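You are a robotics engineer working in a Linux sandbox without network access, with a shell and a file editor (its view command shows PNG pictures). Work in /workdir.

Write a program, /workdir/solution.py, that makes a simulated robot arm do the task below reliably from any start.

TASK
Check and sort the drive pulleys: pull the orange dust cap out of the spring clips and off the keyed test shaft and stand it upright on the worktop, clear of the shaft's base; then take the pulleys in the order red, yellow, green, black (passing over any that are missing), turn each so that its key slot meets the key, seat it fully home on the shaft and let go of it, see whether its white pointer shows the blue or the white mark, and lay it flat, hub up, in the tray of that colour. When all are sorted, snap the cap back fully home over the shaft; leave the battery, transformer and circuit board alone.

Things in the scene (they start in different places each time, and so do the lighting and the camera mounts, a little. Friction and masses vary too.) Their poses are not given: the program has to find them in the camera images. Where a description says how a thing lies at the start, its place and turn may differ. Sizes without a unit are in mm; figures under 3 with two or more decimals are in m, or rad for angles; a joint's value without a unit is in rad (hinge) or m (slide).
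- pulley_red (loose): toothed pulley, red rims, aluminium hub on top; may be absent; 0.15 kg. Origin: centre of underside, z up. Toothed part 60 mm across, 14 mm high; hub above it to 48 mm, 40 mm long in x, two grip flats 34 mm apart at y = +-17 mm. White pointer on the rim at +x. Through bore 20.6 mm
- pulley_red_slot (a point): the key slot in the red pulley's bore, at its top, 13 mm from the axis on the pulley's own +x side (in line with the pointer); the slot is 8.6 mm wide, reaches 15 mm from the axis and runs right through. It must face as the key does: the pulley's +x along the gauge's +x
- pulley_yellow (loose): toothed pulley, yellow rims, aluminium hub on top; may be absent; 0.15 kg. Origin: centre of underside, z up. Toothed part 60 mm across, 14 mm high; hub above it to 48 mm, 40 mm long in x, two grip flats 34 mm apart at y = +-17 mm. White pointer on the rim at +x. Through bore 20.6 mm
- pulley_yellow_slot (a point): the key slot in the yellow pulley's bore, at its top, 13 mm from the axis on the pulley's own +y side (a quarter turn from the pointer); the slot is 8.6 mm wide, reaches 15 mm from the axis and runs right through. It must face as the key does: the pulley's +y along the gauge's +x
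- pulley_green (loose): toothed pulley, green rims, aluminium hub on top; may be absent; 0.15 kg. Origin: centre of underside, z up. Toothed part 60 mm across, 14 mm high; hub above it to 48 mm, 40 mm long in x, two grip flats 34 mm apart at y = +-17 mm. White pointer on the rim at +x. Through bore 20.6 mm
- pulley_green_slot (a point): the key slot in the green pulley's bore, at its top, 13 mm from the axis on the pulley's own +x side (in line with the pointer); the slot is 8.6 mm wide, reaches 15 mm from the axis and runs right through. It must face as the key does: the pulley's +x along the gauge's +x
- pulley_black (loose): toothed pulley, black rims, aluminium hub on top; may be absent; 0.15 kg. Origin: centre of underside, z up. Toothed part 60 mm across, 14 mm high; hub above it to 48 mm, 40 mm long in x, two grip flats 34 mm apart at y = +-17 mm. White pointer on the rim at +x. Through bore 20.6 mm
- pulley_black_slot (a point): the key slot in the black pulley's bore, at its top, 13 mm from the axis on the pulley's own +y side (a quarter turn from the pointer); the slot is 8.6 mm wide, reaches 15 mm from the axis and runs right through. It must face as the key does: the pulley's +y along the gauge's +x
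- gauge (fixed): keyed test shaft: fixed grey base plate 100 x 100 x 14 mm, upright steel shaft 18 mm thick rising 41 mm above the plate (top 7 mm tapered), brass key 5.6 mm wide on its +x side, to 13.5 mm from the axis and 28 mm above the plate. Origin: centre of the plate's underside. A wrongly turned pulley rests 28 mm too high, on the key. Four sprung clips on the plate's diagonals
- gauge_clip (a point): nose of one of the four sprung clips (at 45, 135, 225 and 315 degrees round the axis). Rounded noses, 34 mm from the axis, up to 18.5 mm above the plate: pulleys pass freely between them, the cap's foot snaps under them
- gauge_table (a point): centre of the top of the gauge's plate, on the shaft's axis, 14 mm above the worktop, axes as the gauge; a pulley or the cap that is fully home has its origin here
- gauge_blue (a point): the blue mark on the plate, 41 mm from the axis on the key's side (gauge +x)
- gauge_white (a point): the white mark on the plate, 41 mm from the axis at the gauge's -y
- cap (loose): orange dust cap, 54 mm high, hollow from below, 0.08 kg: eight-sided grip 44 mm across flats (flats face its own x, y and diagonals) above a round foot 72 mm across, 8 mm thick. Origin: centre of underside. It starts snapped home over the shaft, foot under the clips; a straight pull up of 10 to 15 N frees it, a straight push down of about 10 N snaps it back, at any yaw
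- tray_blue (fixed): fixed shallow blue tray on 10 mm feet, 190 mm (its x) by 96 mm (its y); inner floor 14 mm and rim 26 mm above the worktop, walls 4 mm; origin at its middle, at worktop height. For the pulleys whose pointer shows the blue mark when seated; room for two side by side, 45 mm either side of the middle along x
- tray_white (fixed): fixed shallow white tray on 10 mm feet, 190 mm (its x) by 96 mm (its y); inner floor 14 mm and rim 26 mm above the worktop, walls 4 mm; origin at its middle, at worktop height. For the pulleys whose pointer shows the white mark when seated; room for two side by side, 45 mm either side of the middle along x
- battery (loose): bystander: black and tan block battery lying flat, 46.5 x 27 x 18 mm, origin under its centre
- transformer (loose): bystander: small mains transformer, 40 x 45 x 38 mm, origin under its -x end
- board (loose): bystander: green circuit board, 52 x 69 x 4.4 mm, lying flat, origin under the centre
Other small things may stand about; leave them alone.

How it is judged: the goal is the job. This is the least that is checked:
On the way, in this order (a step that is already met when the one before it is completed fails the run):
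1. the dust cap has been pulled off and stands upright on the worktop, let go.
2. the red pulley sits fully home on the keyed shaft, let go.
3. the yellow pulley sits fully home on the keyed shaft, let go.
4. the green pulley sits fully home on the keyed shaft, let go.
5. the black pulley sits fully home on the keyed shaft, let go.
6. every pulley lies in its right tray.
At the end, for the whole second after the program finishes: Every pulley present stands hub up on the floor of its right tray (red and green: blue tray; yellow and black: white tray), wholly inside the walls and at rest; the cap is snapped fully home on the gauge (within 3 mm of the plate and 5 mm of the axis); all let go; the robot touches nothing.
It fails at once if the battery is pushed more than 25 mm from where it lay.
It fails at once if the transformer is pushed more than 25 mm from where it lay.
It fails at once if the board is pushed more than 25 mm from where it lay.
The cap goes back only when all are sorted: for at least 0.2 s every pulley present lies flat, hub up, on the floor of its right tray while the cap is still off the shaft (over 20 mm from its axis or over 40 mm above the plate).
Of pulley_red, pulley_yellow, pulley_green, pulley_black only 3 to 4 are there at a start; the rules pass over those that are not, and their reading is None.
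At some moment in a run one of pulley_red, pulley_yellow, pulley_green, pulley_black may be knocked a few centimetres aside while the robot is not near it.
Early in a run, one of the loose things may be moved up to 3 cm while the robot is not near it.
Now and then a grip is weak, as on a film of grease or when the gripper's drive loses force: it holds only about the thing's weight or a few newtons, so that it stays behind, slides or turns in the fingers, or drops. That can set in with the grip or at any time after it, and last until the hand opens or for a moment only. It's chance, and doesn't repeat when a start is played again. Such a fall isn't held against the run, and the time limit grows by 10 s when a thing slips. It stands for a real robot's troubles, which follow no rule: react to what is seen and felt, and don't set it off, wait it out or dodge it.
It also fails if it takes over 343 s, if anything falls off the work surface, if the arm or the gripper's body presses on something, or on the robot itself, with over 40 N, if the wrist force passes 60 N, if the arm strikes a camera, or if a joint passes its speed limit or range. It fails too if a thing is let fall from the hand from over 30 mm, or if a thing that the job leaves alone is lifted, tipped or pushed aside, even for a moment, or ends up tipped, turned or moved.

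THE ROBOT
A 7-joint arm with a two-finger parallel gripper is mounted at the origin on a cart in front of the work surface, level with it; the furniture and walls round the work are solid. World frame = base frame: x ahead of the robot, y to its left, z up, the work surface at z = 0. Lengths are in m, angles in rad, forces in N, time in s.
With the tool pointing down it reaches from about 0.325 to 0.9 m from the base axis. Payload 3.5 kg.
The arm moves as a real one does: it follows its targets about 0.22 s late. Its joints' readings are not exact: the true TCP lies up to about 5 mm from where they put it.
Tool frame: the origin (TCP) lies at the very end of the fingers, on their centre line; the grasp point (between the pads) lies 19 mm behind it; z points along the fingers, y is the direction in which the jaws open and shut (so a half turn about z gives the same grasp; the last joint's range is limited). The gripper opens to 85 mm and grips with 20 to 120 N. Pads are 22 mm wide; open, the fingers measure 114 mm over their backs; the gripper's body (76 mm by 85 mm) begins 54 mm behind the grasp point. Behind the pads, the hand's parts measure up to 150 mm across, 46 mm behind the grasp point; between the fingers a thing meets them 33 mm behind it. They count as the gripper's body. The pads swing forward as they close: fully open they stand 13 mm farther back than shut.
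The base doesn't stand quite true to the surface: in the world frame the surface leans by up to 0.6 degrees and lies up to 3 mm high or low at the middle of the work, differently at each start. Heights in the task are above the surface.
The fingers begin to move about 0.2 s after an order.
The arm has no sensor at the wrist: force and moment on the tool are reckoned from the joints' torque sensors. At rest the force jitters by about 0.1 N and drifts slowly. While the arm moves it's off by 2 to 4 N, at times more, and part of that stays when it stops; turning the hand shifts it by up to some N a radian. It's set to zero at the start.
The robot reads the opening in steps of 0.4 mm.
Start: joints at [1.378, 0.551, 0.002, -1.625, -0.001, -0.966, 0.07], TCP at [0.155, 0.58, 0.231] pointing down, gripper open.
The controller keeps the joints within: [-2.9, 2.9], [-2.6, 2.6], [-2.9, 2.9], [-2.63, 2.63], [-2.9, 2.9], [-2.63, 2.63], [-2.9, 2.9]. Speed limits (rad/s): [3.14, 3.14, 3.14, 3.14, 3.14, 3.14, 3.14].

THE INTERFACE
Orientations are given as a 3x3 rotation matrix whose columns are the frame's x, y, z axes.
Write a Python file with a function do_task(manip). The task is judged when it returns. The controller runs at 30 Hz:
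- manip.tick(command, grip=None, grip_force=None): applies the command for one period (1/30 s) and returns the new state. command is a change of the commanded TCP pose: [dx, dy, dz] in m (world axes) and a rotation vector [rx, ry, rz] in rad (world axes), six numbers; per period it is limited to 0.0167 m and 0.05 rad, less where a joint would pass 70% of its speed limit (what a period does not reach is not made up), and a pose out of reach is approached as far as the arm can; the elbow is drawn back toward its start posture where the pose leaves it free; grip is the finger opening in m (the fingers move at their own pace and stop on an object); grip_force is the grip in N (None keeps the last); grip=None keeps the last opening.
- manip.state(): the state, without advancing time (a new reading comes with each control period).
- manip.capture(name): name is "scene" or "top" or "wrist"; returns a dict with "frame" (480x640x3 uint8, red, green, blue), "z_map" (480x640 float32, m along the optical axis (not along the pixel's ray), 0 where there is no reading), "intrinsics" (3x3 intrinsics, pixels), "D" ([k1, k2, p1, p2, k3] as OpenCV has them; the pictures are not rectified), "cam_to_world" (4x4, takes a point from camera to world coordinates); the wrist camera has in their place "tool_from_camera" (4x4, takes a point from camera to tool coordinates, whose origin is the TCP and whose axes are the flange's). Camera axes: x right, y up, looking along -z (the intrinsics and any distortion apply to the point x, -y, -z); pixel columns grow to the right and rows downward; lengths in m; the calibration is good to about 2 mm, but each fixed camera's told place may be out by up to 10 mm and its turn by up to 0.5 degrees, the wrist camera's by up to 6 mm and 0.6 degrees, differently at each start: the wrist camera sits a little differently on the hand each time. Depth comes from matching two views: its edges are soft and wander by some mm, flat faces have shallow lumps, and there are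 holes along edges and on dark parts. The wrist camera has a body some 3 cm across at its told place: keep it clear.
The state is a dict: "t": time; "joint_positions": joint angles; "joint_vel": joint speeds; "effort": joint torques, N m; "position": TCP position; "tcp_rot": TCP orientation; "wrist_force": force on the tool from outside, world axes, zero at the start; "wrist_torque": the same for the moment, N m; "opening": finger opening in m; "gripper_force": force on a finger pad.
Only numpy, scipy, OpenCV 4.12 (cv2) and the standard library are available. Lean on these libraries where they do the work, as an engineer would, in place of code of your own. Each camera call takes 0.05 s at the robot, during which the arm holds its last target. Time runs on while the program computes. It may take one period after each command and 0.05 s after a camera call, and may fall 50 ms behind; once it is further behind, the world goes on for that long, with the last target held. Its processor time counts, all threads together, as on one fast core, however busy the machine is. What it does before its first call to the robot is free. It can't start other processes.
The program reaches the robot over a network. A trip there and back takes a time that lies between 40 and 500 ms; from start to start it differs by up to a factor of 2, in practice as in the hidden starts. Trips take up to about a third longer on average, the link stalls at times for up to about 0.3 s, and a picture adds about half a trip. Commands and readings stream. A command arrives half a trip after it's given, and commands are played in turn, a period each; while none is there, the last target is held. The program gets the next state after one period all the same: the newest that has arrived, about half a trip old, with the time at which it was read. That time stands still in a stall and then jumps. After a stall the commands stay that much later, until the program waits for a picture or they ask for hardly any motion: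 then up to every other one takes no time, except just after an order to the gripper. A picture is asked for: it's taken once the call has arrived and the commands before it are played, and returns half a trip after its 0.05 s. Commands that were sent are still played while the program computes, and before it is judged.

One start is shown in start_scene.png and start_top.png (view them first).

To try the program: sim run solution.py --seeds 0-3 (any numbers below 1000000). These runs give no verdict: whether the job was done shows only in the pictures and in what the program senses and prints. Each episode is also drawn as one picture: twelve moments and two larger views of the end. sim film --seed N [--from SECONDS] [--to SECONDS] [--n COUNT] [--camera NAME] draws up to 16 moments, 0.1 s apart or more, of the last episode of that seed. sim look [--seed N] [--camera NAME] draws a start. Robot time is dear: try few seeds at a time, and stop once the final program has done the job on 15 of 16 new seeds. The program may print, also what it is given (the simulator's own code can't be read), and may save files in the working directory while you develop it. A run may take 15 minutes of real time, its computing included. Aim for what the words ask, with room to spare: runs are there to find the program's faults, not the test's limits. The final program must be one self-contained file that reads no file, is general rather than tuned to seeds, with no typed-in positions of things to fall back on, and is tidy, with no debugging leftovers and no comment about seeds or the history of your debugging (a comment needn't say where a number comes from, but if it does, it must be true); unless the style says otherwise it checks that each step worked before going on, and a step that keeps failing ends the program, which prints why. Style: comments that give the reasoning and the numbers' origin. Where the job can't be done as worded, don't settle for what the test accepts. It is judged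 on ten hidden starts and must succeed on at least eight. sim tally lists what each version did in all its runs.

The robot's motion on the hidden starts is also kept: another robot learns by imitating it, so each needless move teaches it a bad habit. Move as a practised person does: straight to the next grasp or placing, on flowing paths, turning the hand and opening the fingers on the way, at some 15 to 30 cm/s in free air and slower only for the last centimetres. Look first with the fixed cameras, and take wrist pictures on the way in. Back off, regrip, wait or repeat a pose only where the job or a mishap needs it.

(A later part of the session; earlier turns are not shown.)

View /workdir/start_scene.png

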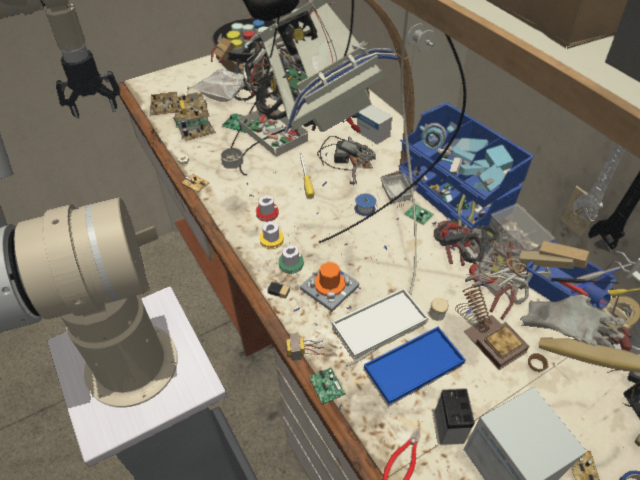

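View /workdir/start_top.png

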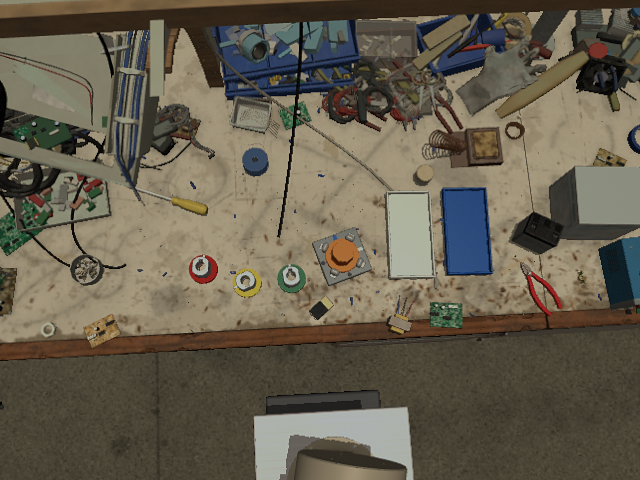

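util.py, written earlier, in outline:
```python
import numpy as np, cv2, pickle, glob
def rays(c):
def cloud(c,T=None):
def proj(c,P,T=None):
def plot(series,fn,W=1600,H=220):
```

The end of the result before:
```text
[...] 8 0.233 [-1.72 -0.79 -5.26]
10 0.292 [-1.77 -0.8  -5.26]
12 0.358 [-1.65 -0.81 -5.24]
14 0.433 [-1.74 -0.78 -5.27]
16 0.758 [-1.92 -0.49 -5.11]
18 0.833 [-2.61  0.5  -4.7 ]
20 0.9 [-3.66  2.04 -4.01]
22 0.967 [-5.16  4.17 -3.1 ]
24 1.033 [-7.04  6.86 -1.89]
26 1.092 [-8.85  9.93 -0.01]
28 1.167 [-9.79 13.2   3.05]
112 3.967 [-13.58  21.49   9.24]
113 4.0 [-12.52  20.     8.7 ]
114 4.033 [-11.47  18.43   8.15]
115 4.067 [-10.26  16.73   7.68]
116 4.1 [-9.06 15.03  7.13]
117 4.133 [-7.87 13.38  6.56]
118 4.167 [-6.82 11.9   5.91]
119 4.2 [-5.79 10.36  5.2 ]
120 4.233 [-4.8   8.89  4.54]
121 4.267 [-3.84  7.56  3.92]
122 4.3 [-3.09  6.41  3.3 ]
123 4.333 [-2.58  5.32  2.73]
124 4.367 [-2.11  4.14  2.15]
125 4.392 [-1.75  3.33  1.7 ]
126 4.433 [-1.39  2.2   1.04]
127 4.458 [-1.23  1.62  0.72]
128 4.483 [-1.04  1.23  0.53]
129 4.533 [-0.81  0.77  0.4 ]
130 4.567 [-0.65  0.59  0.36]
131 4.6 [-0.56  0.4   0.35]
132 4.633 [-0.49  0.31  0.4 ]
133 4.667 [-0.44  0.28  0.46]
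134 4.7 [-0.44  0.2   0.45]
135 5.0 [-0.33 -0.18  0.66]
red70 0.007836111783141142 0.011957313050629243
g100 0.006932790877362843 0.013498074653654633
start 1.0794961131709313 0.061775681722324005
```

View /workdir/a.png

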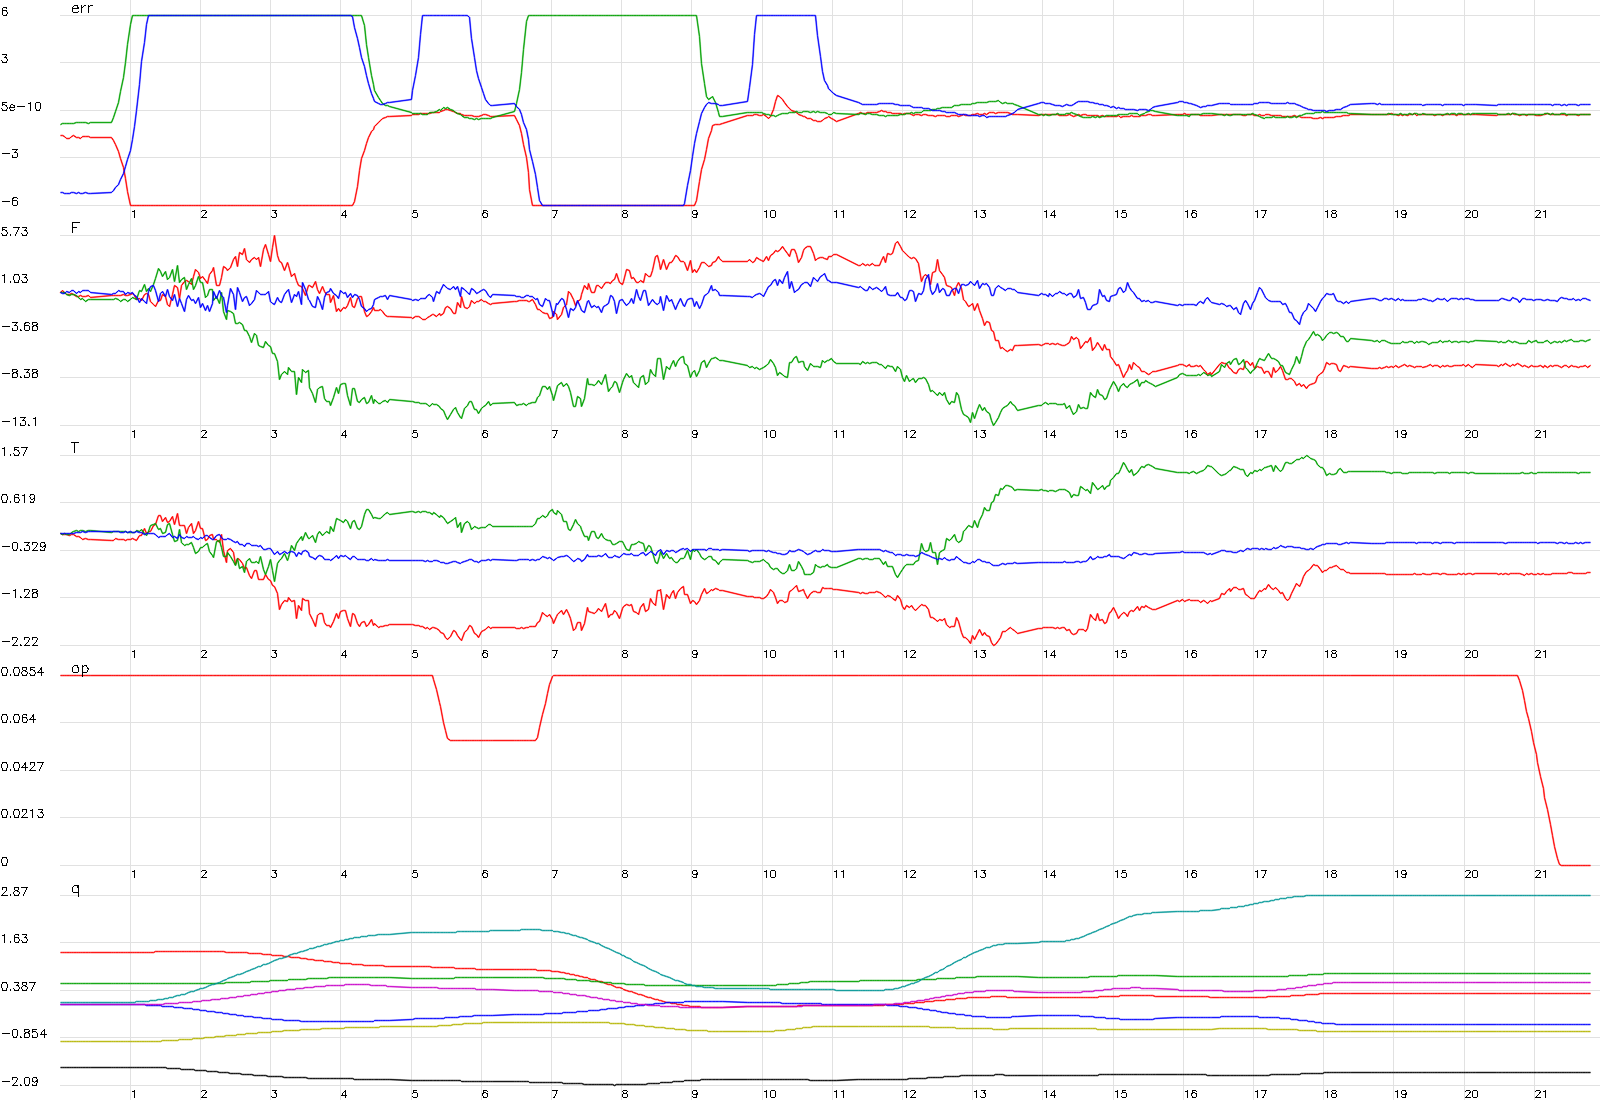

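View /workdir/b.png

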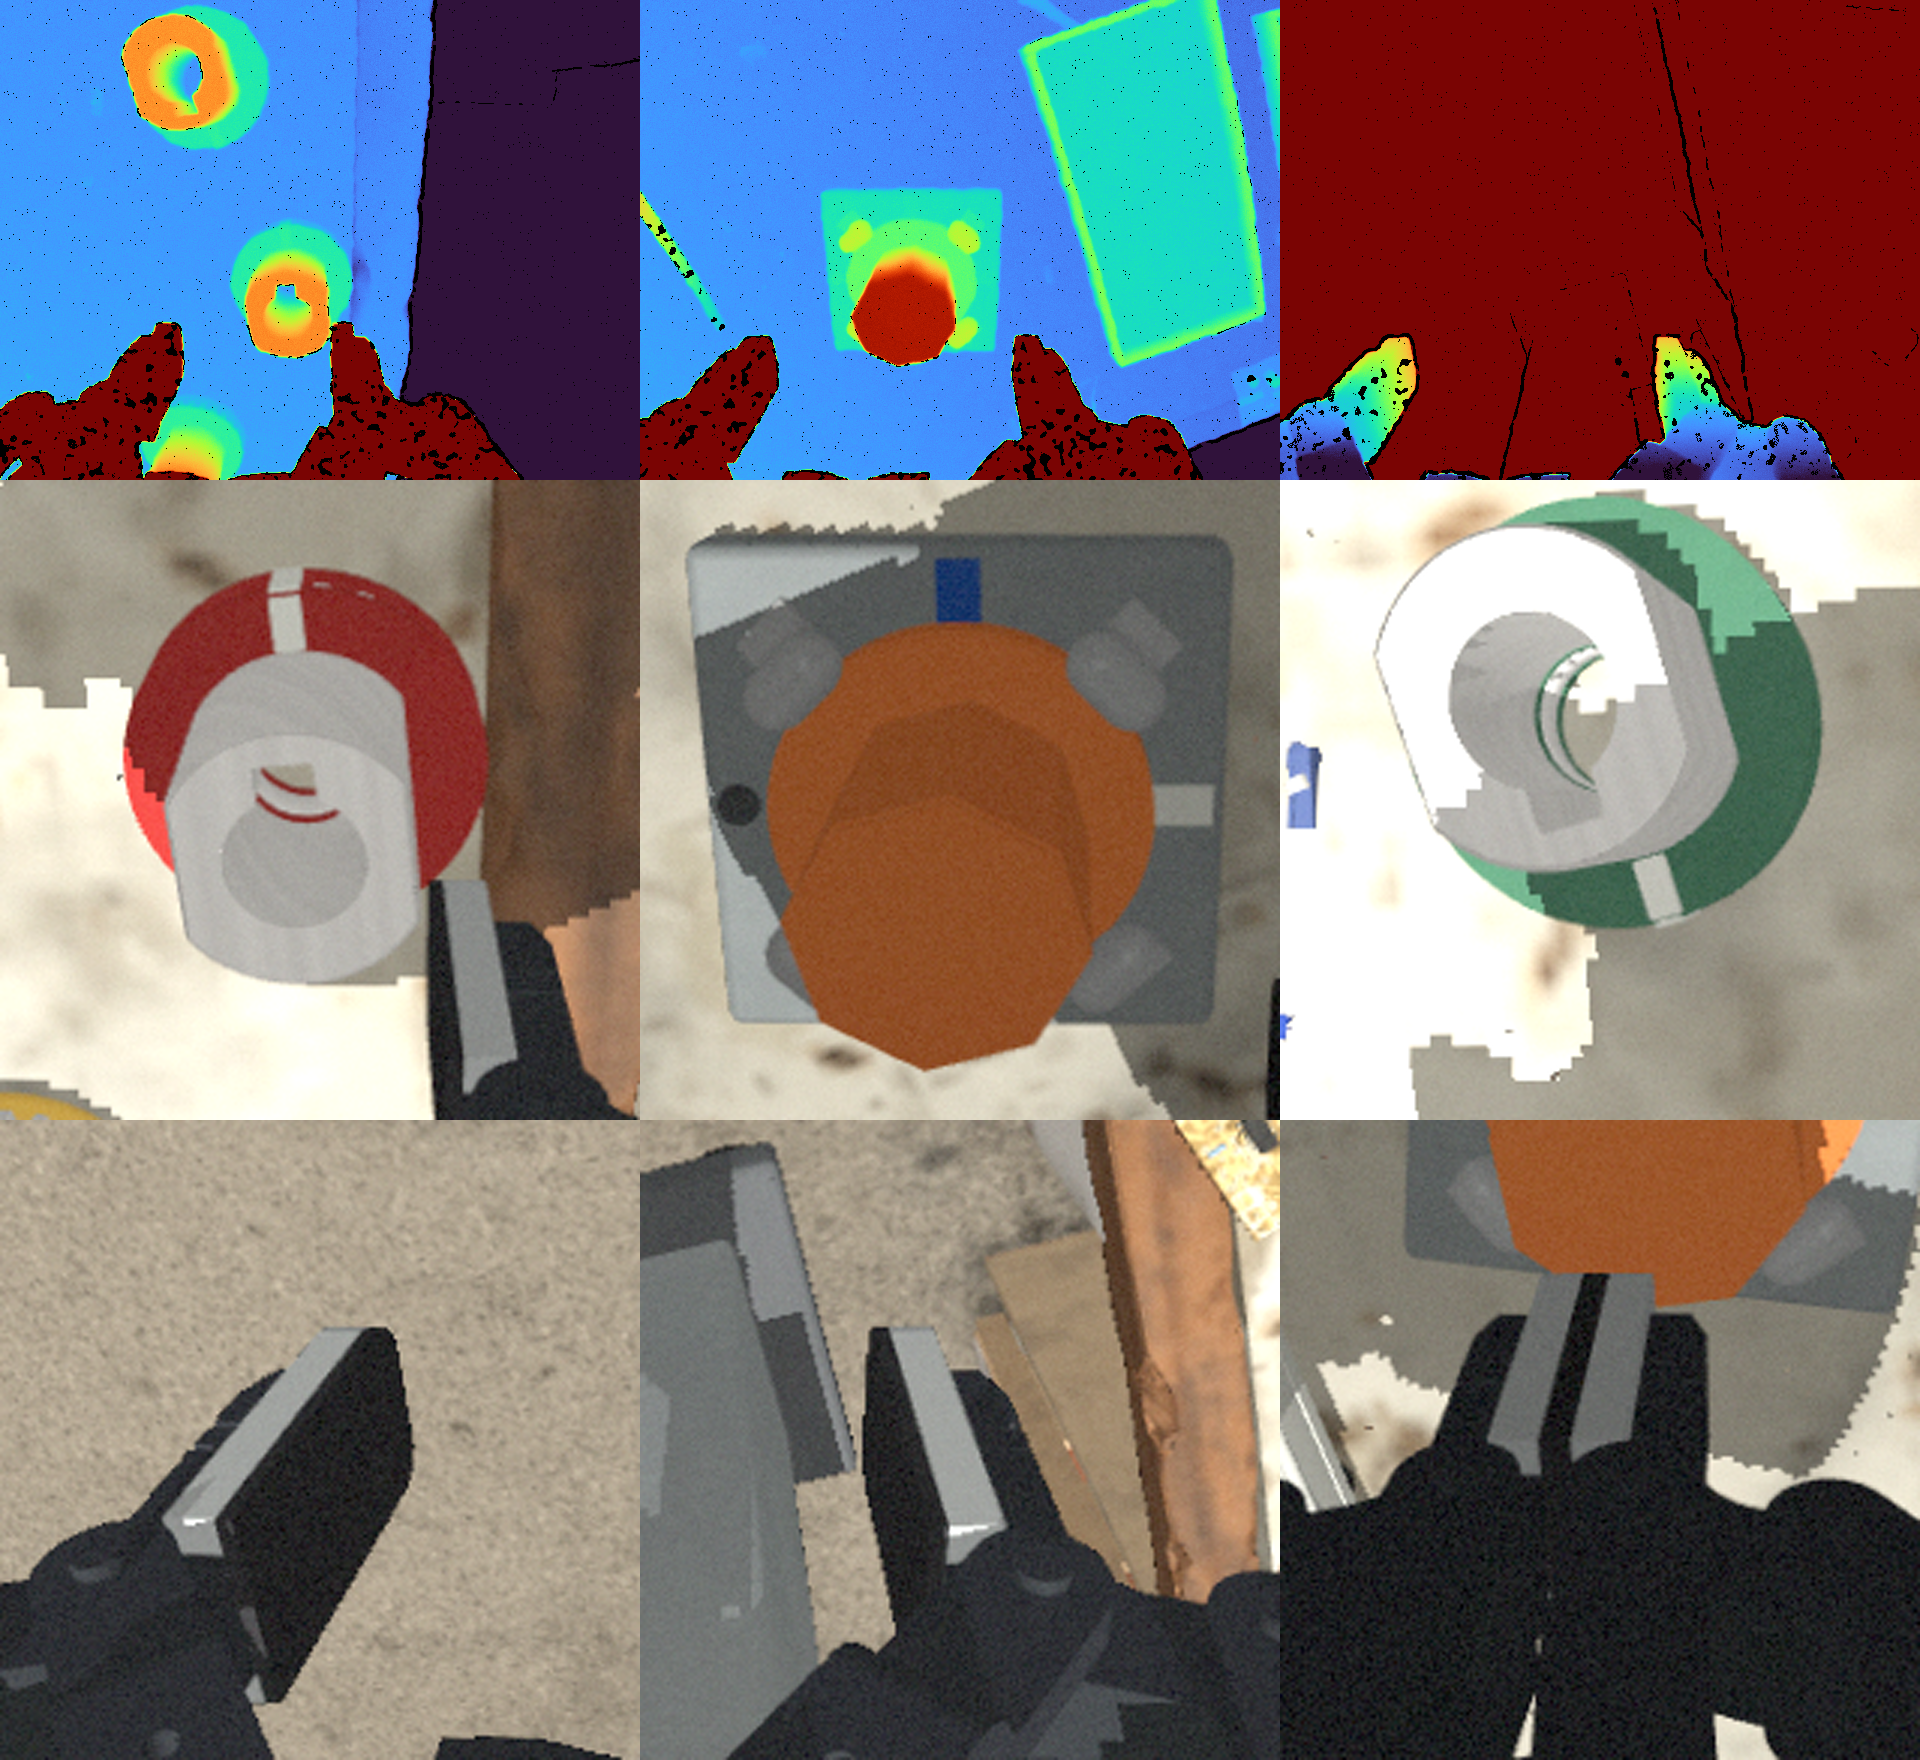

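```bash
cd /workdir; cat > v6.py <<'E'
from util import *
log,pics=pickle.load(open('data/ex1.pkl','rb'))
out=[]
for k in['g100','g100b','g100d']:
    c=pics[k];T=TW(c);P=cloud(c,T);ok=c['z_map']>0
    g=np.array([.515,-.044]);r=np.linalg.norm(P[...,:2]-g,axis=-1)
    m=ok&(r<.16)&(r>.085)&(P[...,2]<.012)
    for i in range(4):
        A=np.c_[P[m][:,:2]-g,np.ones(m.sum())];w=np.linalg.lstsq(A,P[m][:,2],rcond=None)[0]
        h=P[...,2]-((P[...,:2]-g)@w[:2]+w[2]);m=ok&(r<.16)&(abs(h)<.0015)
    pl=ok&(r<.08)&(abs(h-.014)<.002);top=ok&(r<.035)&(abs(h-.068)<.003)
    print(k,w,h[m].std(),np.median(h[pl]),h[pl].std(),np.median(h[top]))
    (cx,cy),sz,a=cv2.minAreaRect((P[ok&(r<.08)&(h>.009)&(h<.016)][:,:2]*1e3).astype(np.float32));print(cx,cy,sz,a, cv2.minAreaRect((P[top][:,:2]*1e3).astype(np.float32)))
    a=np.radians(a-90);s=(np.arange(660)-330)/6e3;U,V=np.meshgrid(-s,-s,indexing='ij')
    X=cx/1e3+U*np.cos(a)-V*np.sin(a);Y=cy/1e3+U*np.sin(a)+V*np.cos(a);Z=(X-g[0])*w[0]+(Y-g[1])*w[1]+w[2]+.014
    uv=proj(c,np.stack([X,Y,Z],-1),T).astype(np.float32)
    im=np.clip(cv2.remap(c['frame'][...,::-1],uv[...,0],uv[...,1],cv2.INTER_CUBIC)*1.8,0,255).astype(np.uint8)
    for i in range(30,660,60): im[i,::4]=(0,255,255);im[::4,i]=(0,255,255)
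    hh=cv2.remap(h.astype(np.float32),uv[...,0],uv[...,1],0)
    out.append(np.vstack([im,cv2.applyColorMap(np.clip((hh-.011)/.006*255,0,255).astype(np.uint8),cv2.COLORMAP_TURBO)]))
cv2.imwrite('a.png',np.hstack(out))
ims=[cv2.resize(pickle.load(open(f,'rb'))['wrist']['frame'][290:470,0:480,::-1],None,fx=1,fy=1) for f in sorted(glob.glob('data/s??.pkl'))]
cv2.imwrite('b.png',np.vstack([np.hstack(ims[i:i+4]) for i in range(0,16,4)]))
E
python3 v6.py
```

View /workdir/a.png

View /workdir/b.png

```text
g100 [-0.0021666   0.01600394  0.00596062] 0.0006231574530576499 0.01421161445842453 0.0007719551540464724 0.06818939058761875
496.1598205566406 -36.16503143310547 (101.30931854248047, 114.42233276367188) 68.18838500976562 ((502.7425231933594, -39.80744171142578), (45.12569808959961, 44.3070182800293), 82.93942260742188)
g100b [0.0072419  0.00908331 0.00611774] 0.000614286966469794 0.014228851446413712 0.0007605491790825846 0.06820664847246552
508.5043640136719 -30.26258087158203 (110.37689208984375, 101.82779693603516) 68.27384948730469 ((505.57861328125, -35.03977966308594), (45.056053161621094, 43.990379333496094), 38.36493682861328)
g100d [0.00016532 0.00135705 0.00602042] 0.0006242399525886527 0.014253406050648135 0.0007725899784881584 0.06816737818596492
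514.6822509765625 -39.47620391845703 (100.74982452392578, 109.7589340209961) 67.7237777709961 ((510.423583984375, -37.713958740234375), (44.56296157836914, 44.9500846862793), 83.90482330322266)
```

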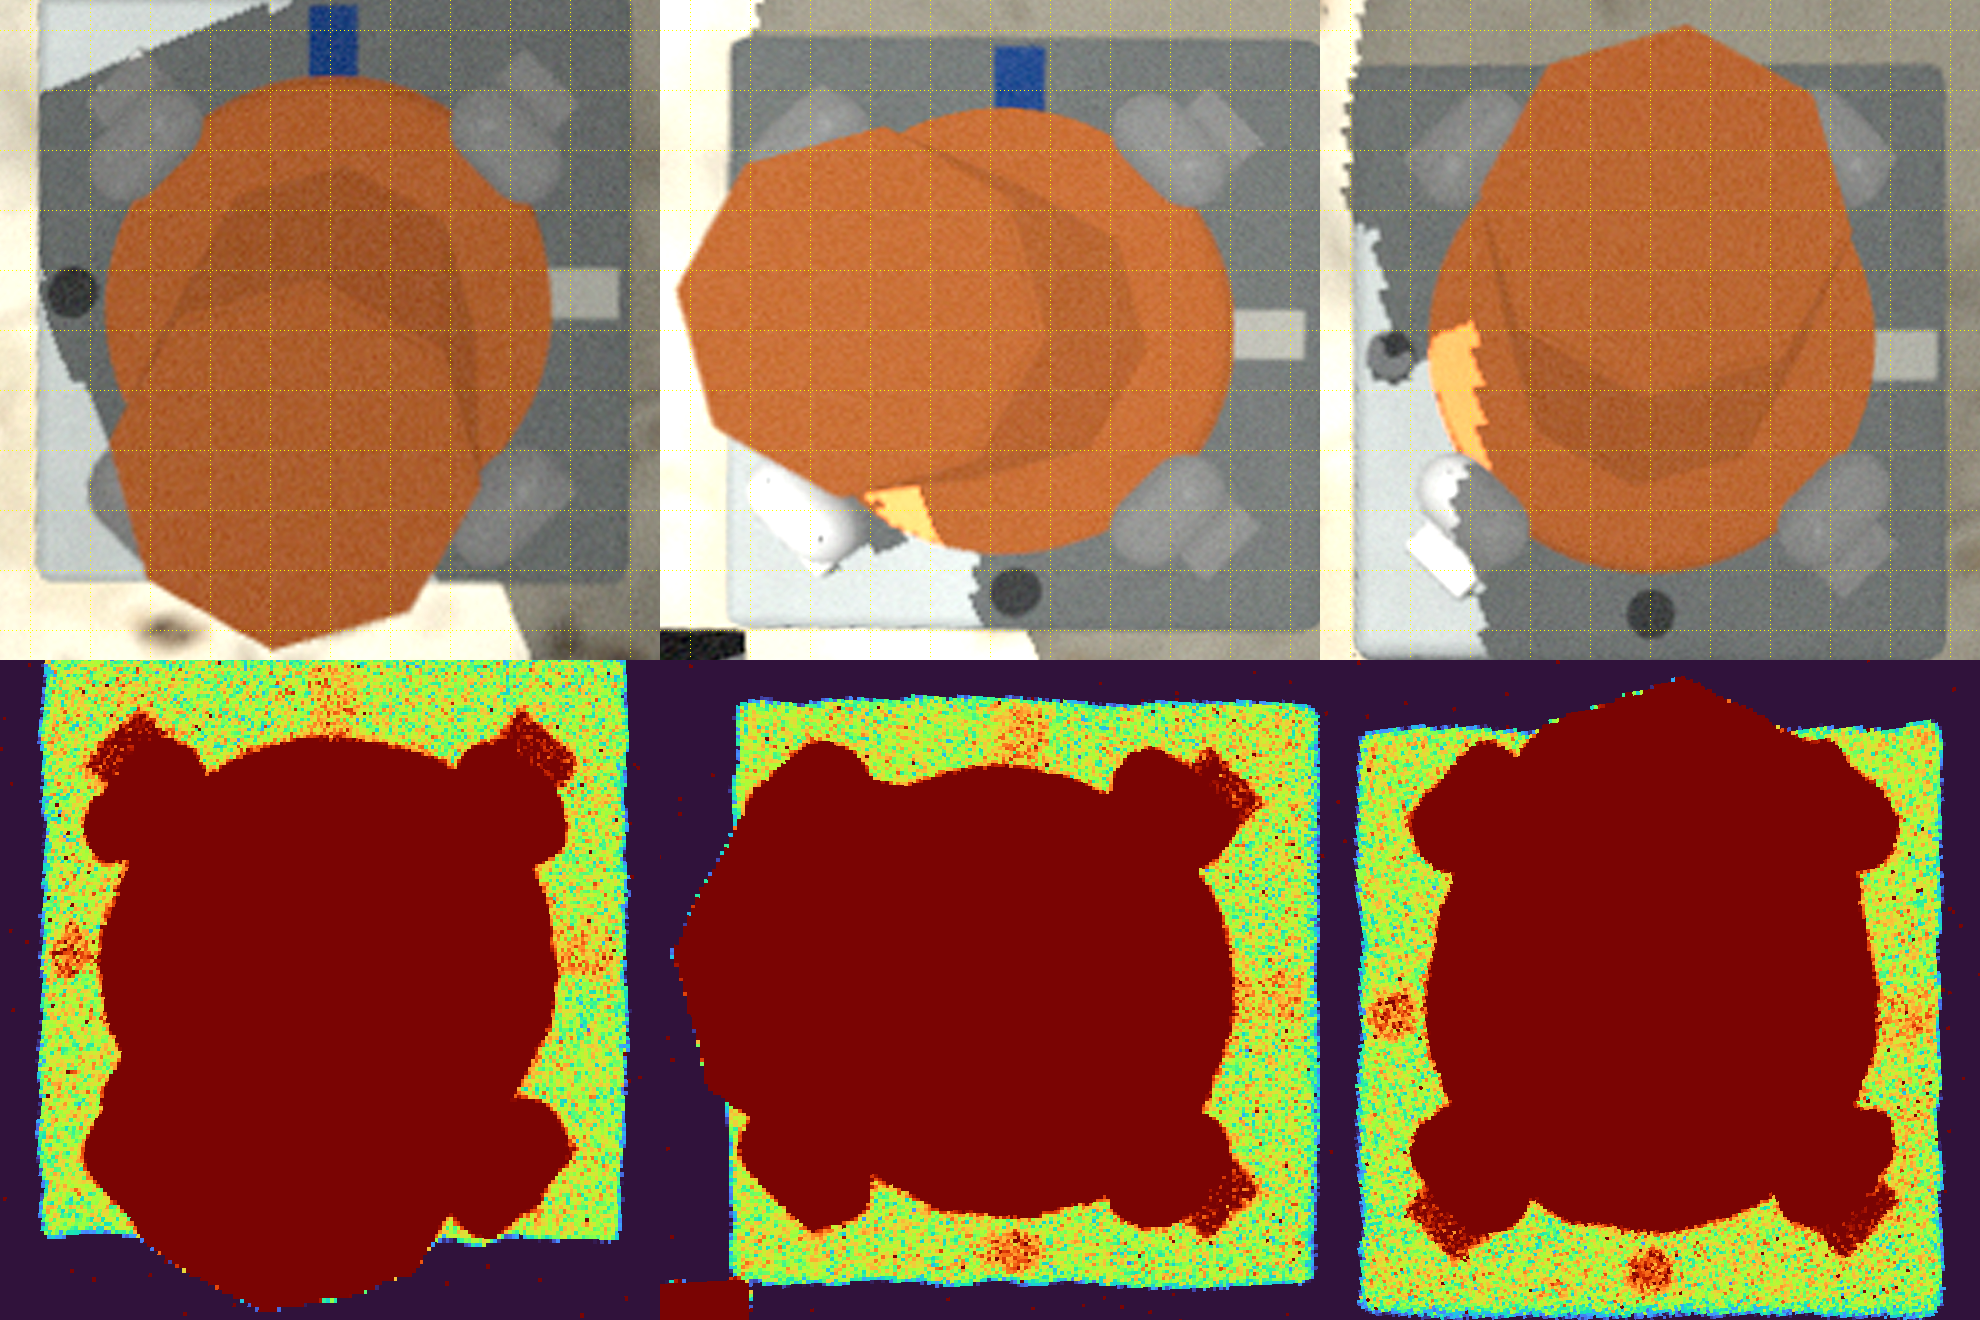

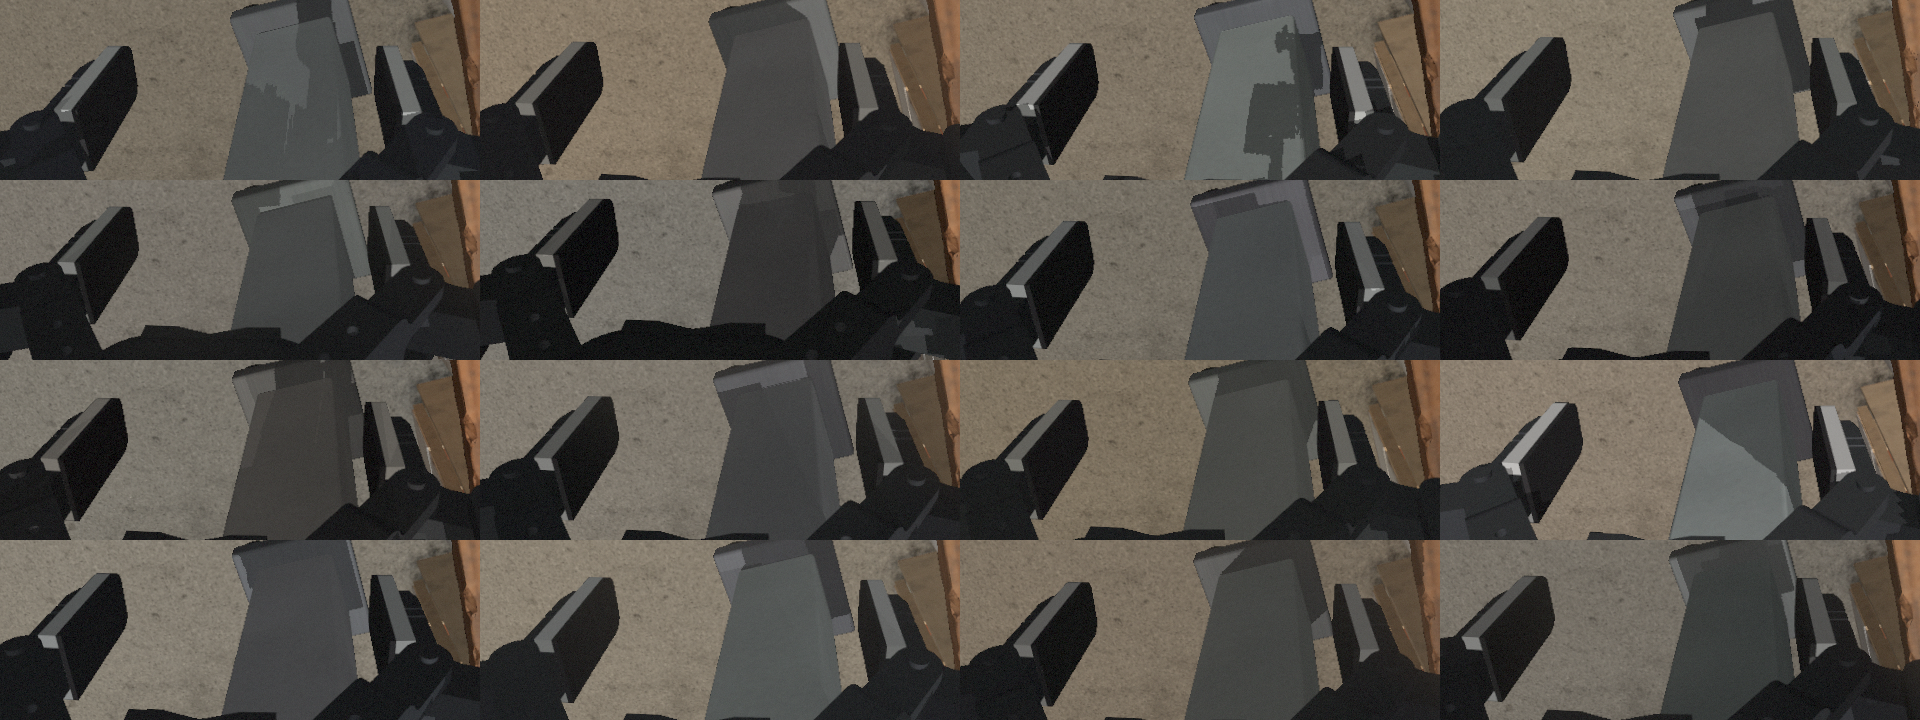

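```bash
cd /workdir; cat > v7.py <<'E'
from util import *
out=[];rows=[]
for f in sorted(glob.glob('data/s??.pkl')):
    c=pickle.load(open(f,'rb'))['wrist'];T=c['tool_from_camera']
    P=cloud(c,T);g=c['frame'].mean(2);ok=c['z_map']>0
    r=[]
    for sgn in(-1,1):
        m=ok&(P[...,2]>-.044)&(P[...,2]<-.022)&(P[...,1]*sgn>.035)&(P[...,1]*sgn<.06)&(g>45)&(P[...,0]>0)
        m=cv2.erode(m.astype(np.uint8),np.ones((3,3)))>0
        r+=list(np.median(P[m],0)[:2]*1e3) if m.any() else [np.nan]*2
        m=ok&(P[...,2]>-.03)&(P[...,2]<.0)&(P[...,1]*sgn>.035)&(P[...,1]*sgn<.06)
        r.append(np.percentile(P[m][:,2],99)*1e3)
    print(f,np.round(r,1),np.round(T[:3,3],4));rows.append(r)
    Z,Y=np.meshgrid(-np.arange(0,.06,.0002),np.arange(-.065,.065,.0002),indexing='ij')
    uv=proj(c,np.stack([Z*0+.011,Y,Z],-1),T).astype(np.float32)
    im=np.clip(cv2.remap(c['frame'][...,::-1],uv[...,0],uv[...,1],cv2.INTER_CUBIC)*1.8,0,255).astype(np.uint8)
    im[::50,::4]=(0,255,255);im[::4,25::50]=(0,255,255);out.append(im)
print(np.nanmean(rows,0),np.nanstd(rows,0))
out.append(np.mean(out,0).astype(np.uint8));out.append(np.median(out,0).astype(np.uint8))
cv2.imwrite('a.png',np.vstack([np.hstack(out[i:i+3]) for i in range(0,18,3)]))
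E
python3 v7.py
```

View /workdir/a.png

```text
data/s00.pkl [  7.4 -44.3  -6.2   7.8  49.2  -3.3] [ 0.0818  0.0236 -0.1432]
data/s01.pkl [  8.3 -50.4  -6.    8.7  43.   -1.8] [ 0.0818  0.0236 -0.1432]
data/s02.pkl [  6.3 -45.9  -5.3   6.   48.   -4. ] [ 0.0818  0.0236 -0.1432]
data/s03.pkl [ 11.2 -46.1  -5.4  11.3  47.3  -2.7] [ 0.0818  0.0236 -0.1432]
data/s04.pkl [ 11.8 -45.9  -5.   12.2  46.9  -5.6] [ 0.0818  0.0236 -0.1432]
data/s05.pkl [ 14.8 -45.2  -5.5  14.6  48.7  -4. ] [ 0.0818  0.0236 -0.1432]
data/s06.pkl [ 10.6 -44.5  -5.2  10.7  48.9  -3.2] [ 0.0818  0.0236 -0.1432]
data/s07.pkl [ 10.2 -48.2  -6.5  10.9  45.3  -3.5] [ 0.0818  0.0236 -0.1432]
data/s08.pkl [  9.8 -48.5  -6.9   9.4  45.   -2.4] [ 0.0818  0.0236 -0.1432]
data/s09.pkl [ 11.  -43.7  -5.7  11.1  49.3  -3.1] [ 0.0818  0.0236 -0.1432]
data/s10.pkl [  6.9 -50.2  -2.9   7.2  43.3  -4.4] [ 0.0818  0.0236 -0.1432]
data/s11.pkl [  5.7 -45.3  -4.6   6.   48.8  -5.3] [ 0.0818  0.0236 -0.1432]
data/s12.pkl [ 13.  -46.7  -5.3  12.9  46.7  -4. ] [ 0.0818  0.0236 -0.1432]
data/s13.pkl [ 11.  -43.1  -6.   10.8  50.   -3.3] [ 0.0818  0.0236 -0.1432]
data/s14.pkl [  8.  -45.1  -5.7   8.1  48.7  -3. ] [ 0.0818  0.0236 -0.1432]
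data/s15.pkl [ 11.8 -52.   -5.5  11.7  41.7  -1.1] [ 0.0818  0.0236 -0.1432]
[  9.85811101 -46.57584553  -5.47620297   9.95831105  46.92366073
  -3.42162402] [2.46229926 2.49564159 0.86583081 2.40670544 2.4661416  1.11931301]
```

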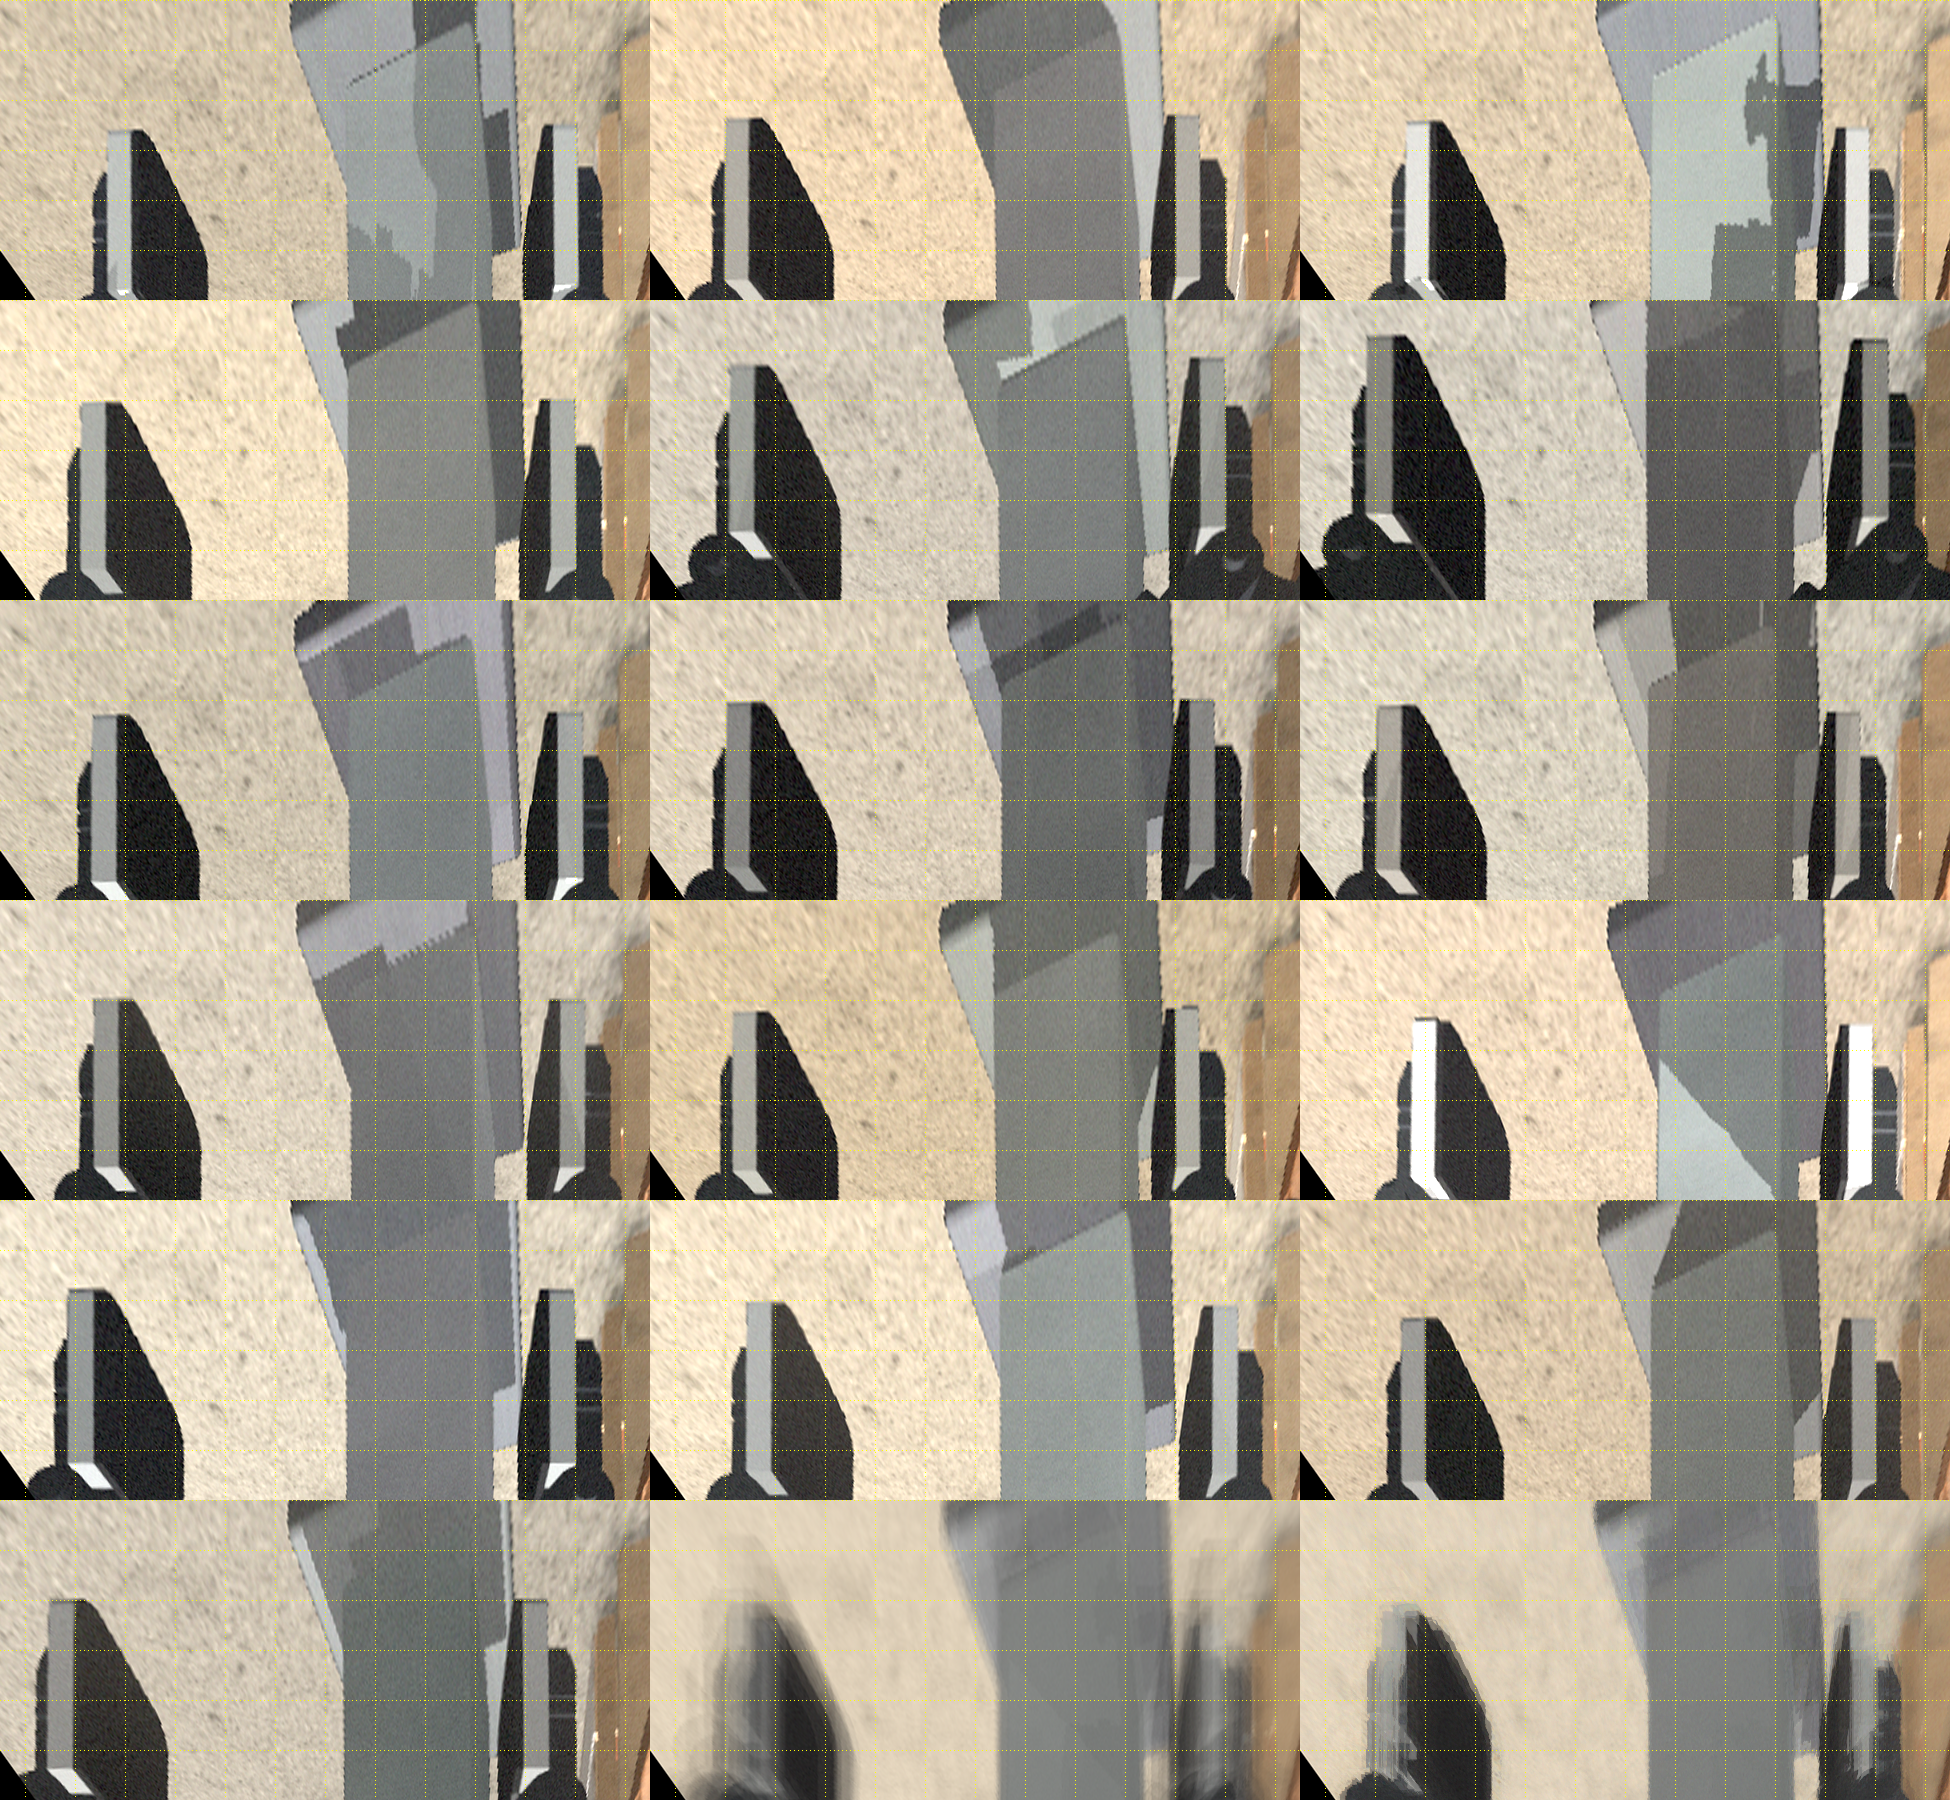

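```bash
cd /workdir; cat > v8.py <<'E'
from util import *
im=np.full((900,1800,3),255,np.uint8)
for f in sorted(glob.glob('data/s??.pkl'))[:6]:
    d=pickle.load(open(f,'rb'));s=d['state'];c=d['scene'];P=cloud(c)[c['z_map']>0];Q=(P-s['position'])@s['tcp_rot']
    m=(np.abs(Q[:,0])<.25)&(np.abs(Q[:,1])<.15)&(Q[:,2]<.02);Q=Q[m]
    for k in(0,1): im[np.clip((850+Q[:,2]*1500).astype(int),0,899),(300+600*k+Q[:,k]*1500).astype(int).clip(0,1799)]=0
im[850::-75,::3]=(0,0,255);im[::3,::75]=(0,0,255)
d=pickle.load(open('data/s00.pkl','rb'))
im[:600,1200:]=cv2.resize(d['scene']['frame'][0:150,0:150,::-1],(600,600),interpolation=cv2.INTER_CUBIC)
im[600:,1200:]=cv2.resize(d['scene']['frame'][0:140,180:460,::-1],(600,300),interpolation=cv2.INTER_CUBIC)
cv2.imwrite('a.png',im)
# kinematics
from scipy.optimize import least_squares
from scipy.spatial.transform import Rotation as Ro
log,_=pickle.load(open('data/ex1.pkl','rb'));log=log[::10]
def fk(q,L,sg):
    R=np.eye(3);p=np.zeros(3);ps=[]
    for i in range(7):
        p=p+R@L[i];ps.append(p);R=R@Ro.from_euler('zy'[i%2],q[i]*sg[i]).as_matrix()
    return p+R@L[7],R,ps
def mk(x):
    L=np.zeros((8,3));L[1,2]=x[0];L[3,2]=x[1];L[5,2]=x[2];L[7,2]=x[3];L[3,0]=x[4];L[5,0]=x[5];L[3,1]=x[6];L[5,1]=x[7];L[7,0]=x[8];return L
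for sg in([1,1,1,-1,1,-1,1],[1,1,1,-1,1,-1,-1],[1,1,-1,-1,-1,-1,1],[1,1,1,-1,-1,-1,1]):
    r=least_squares(lambda x:np.concatenate([fk(l['joint_positions'],mk(x),sg)[0]-l['position'] for l in log]),[.3,.4,.4,.3,0,0,0,0,0]);print(sg,np.round(r.x,4),r.fun.std())
E
python3 v8.py
```

View /workdir/a.png

```text
[1, 1, 1, -1, 1, -1, 1] [-1.8604  0.4728  0.3546 -1.8963  0.0179 -0.0117 -0.0092 -0.0176 -0.0193] 0.008756700713194279
[1, 1, 1, -1, 1, -1, -1] [-1.7909  0.4783  0.3729 -1.8017 -0.0204 -0.0315 -0.0127 -0.038  -0.0226] 0.008172932177289231
[1, 1, -1, -1, -1, -1, 1] [-3.5548  0.9337  0.3091 -2.8878 -0.4602 -0.0887 -0.1001  0.1067 -0.1386] 0.03874164550570247
[1, 1, 1, -1, -1, -1, 1] [ 0.0597  0.4253  0.3904 -0.0245  0.0063 -0.0296 -0.0569  0.0252 -0.0194] 0.008402098770744732
```

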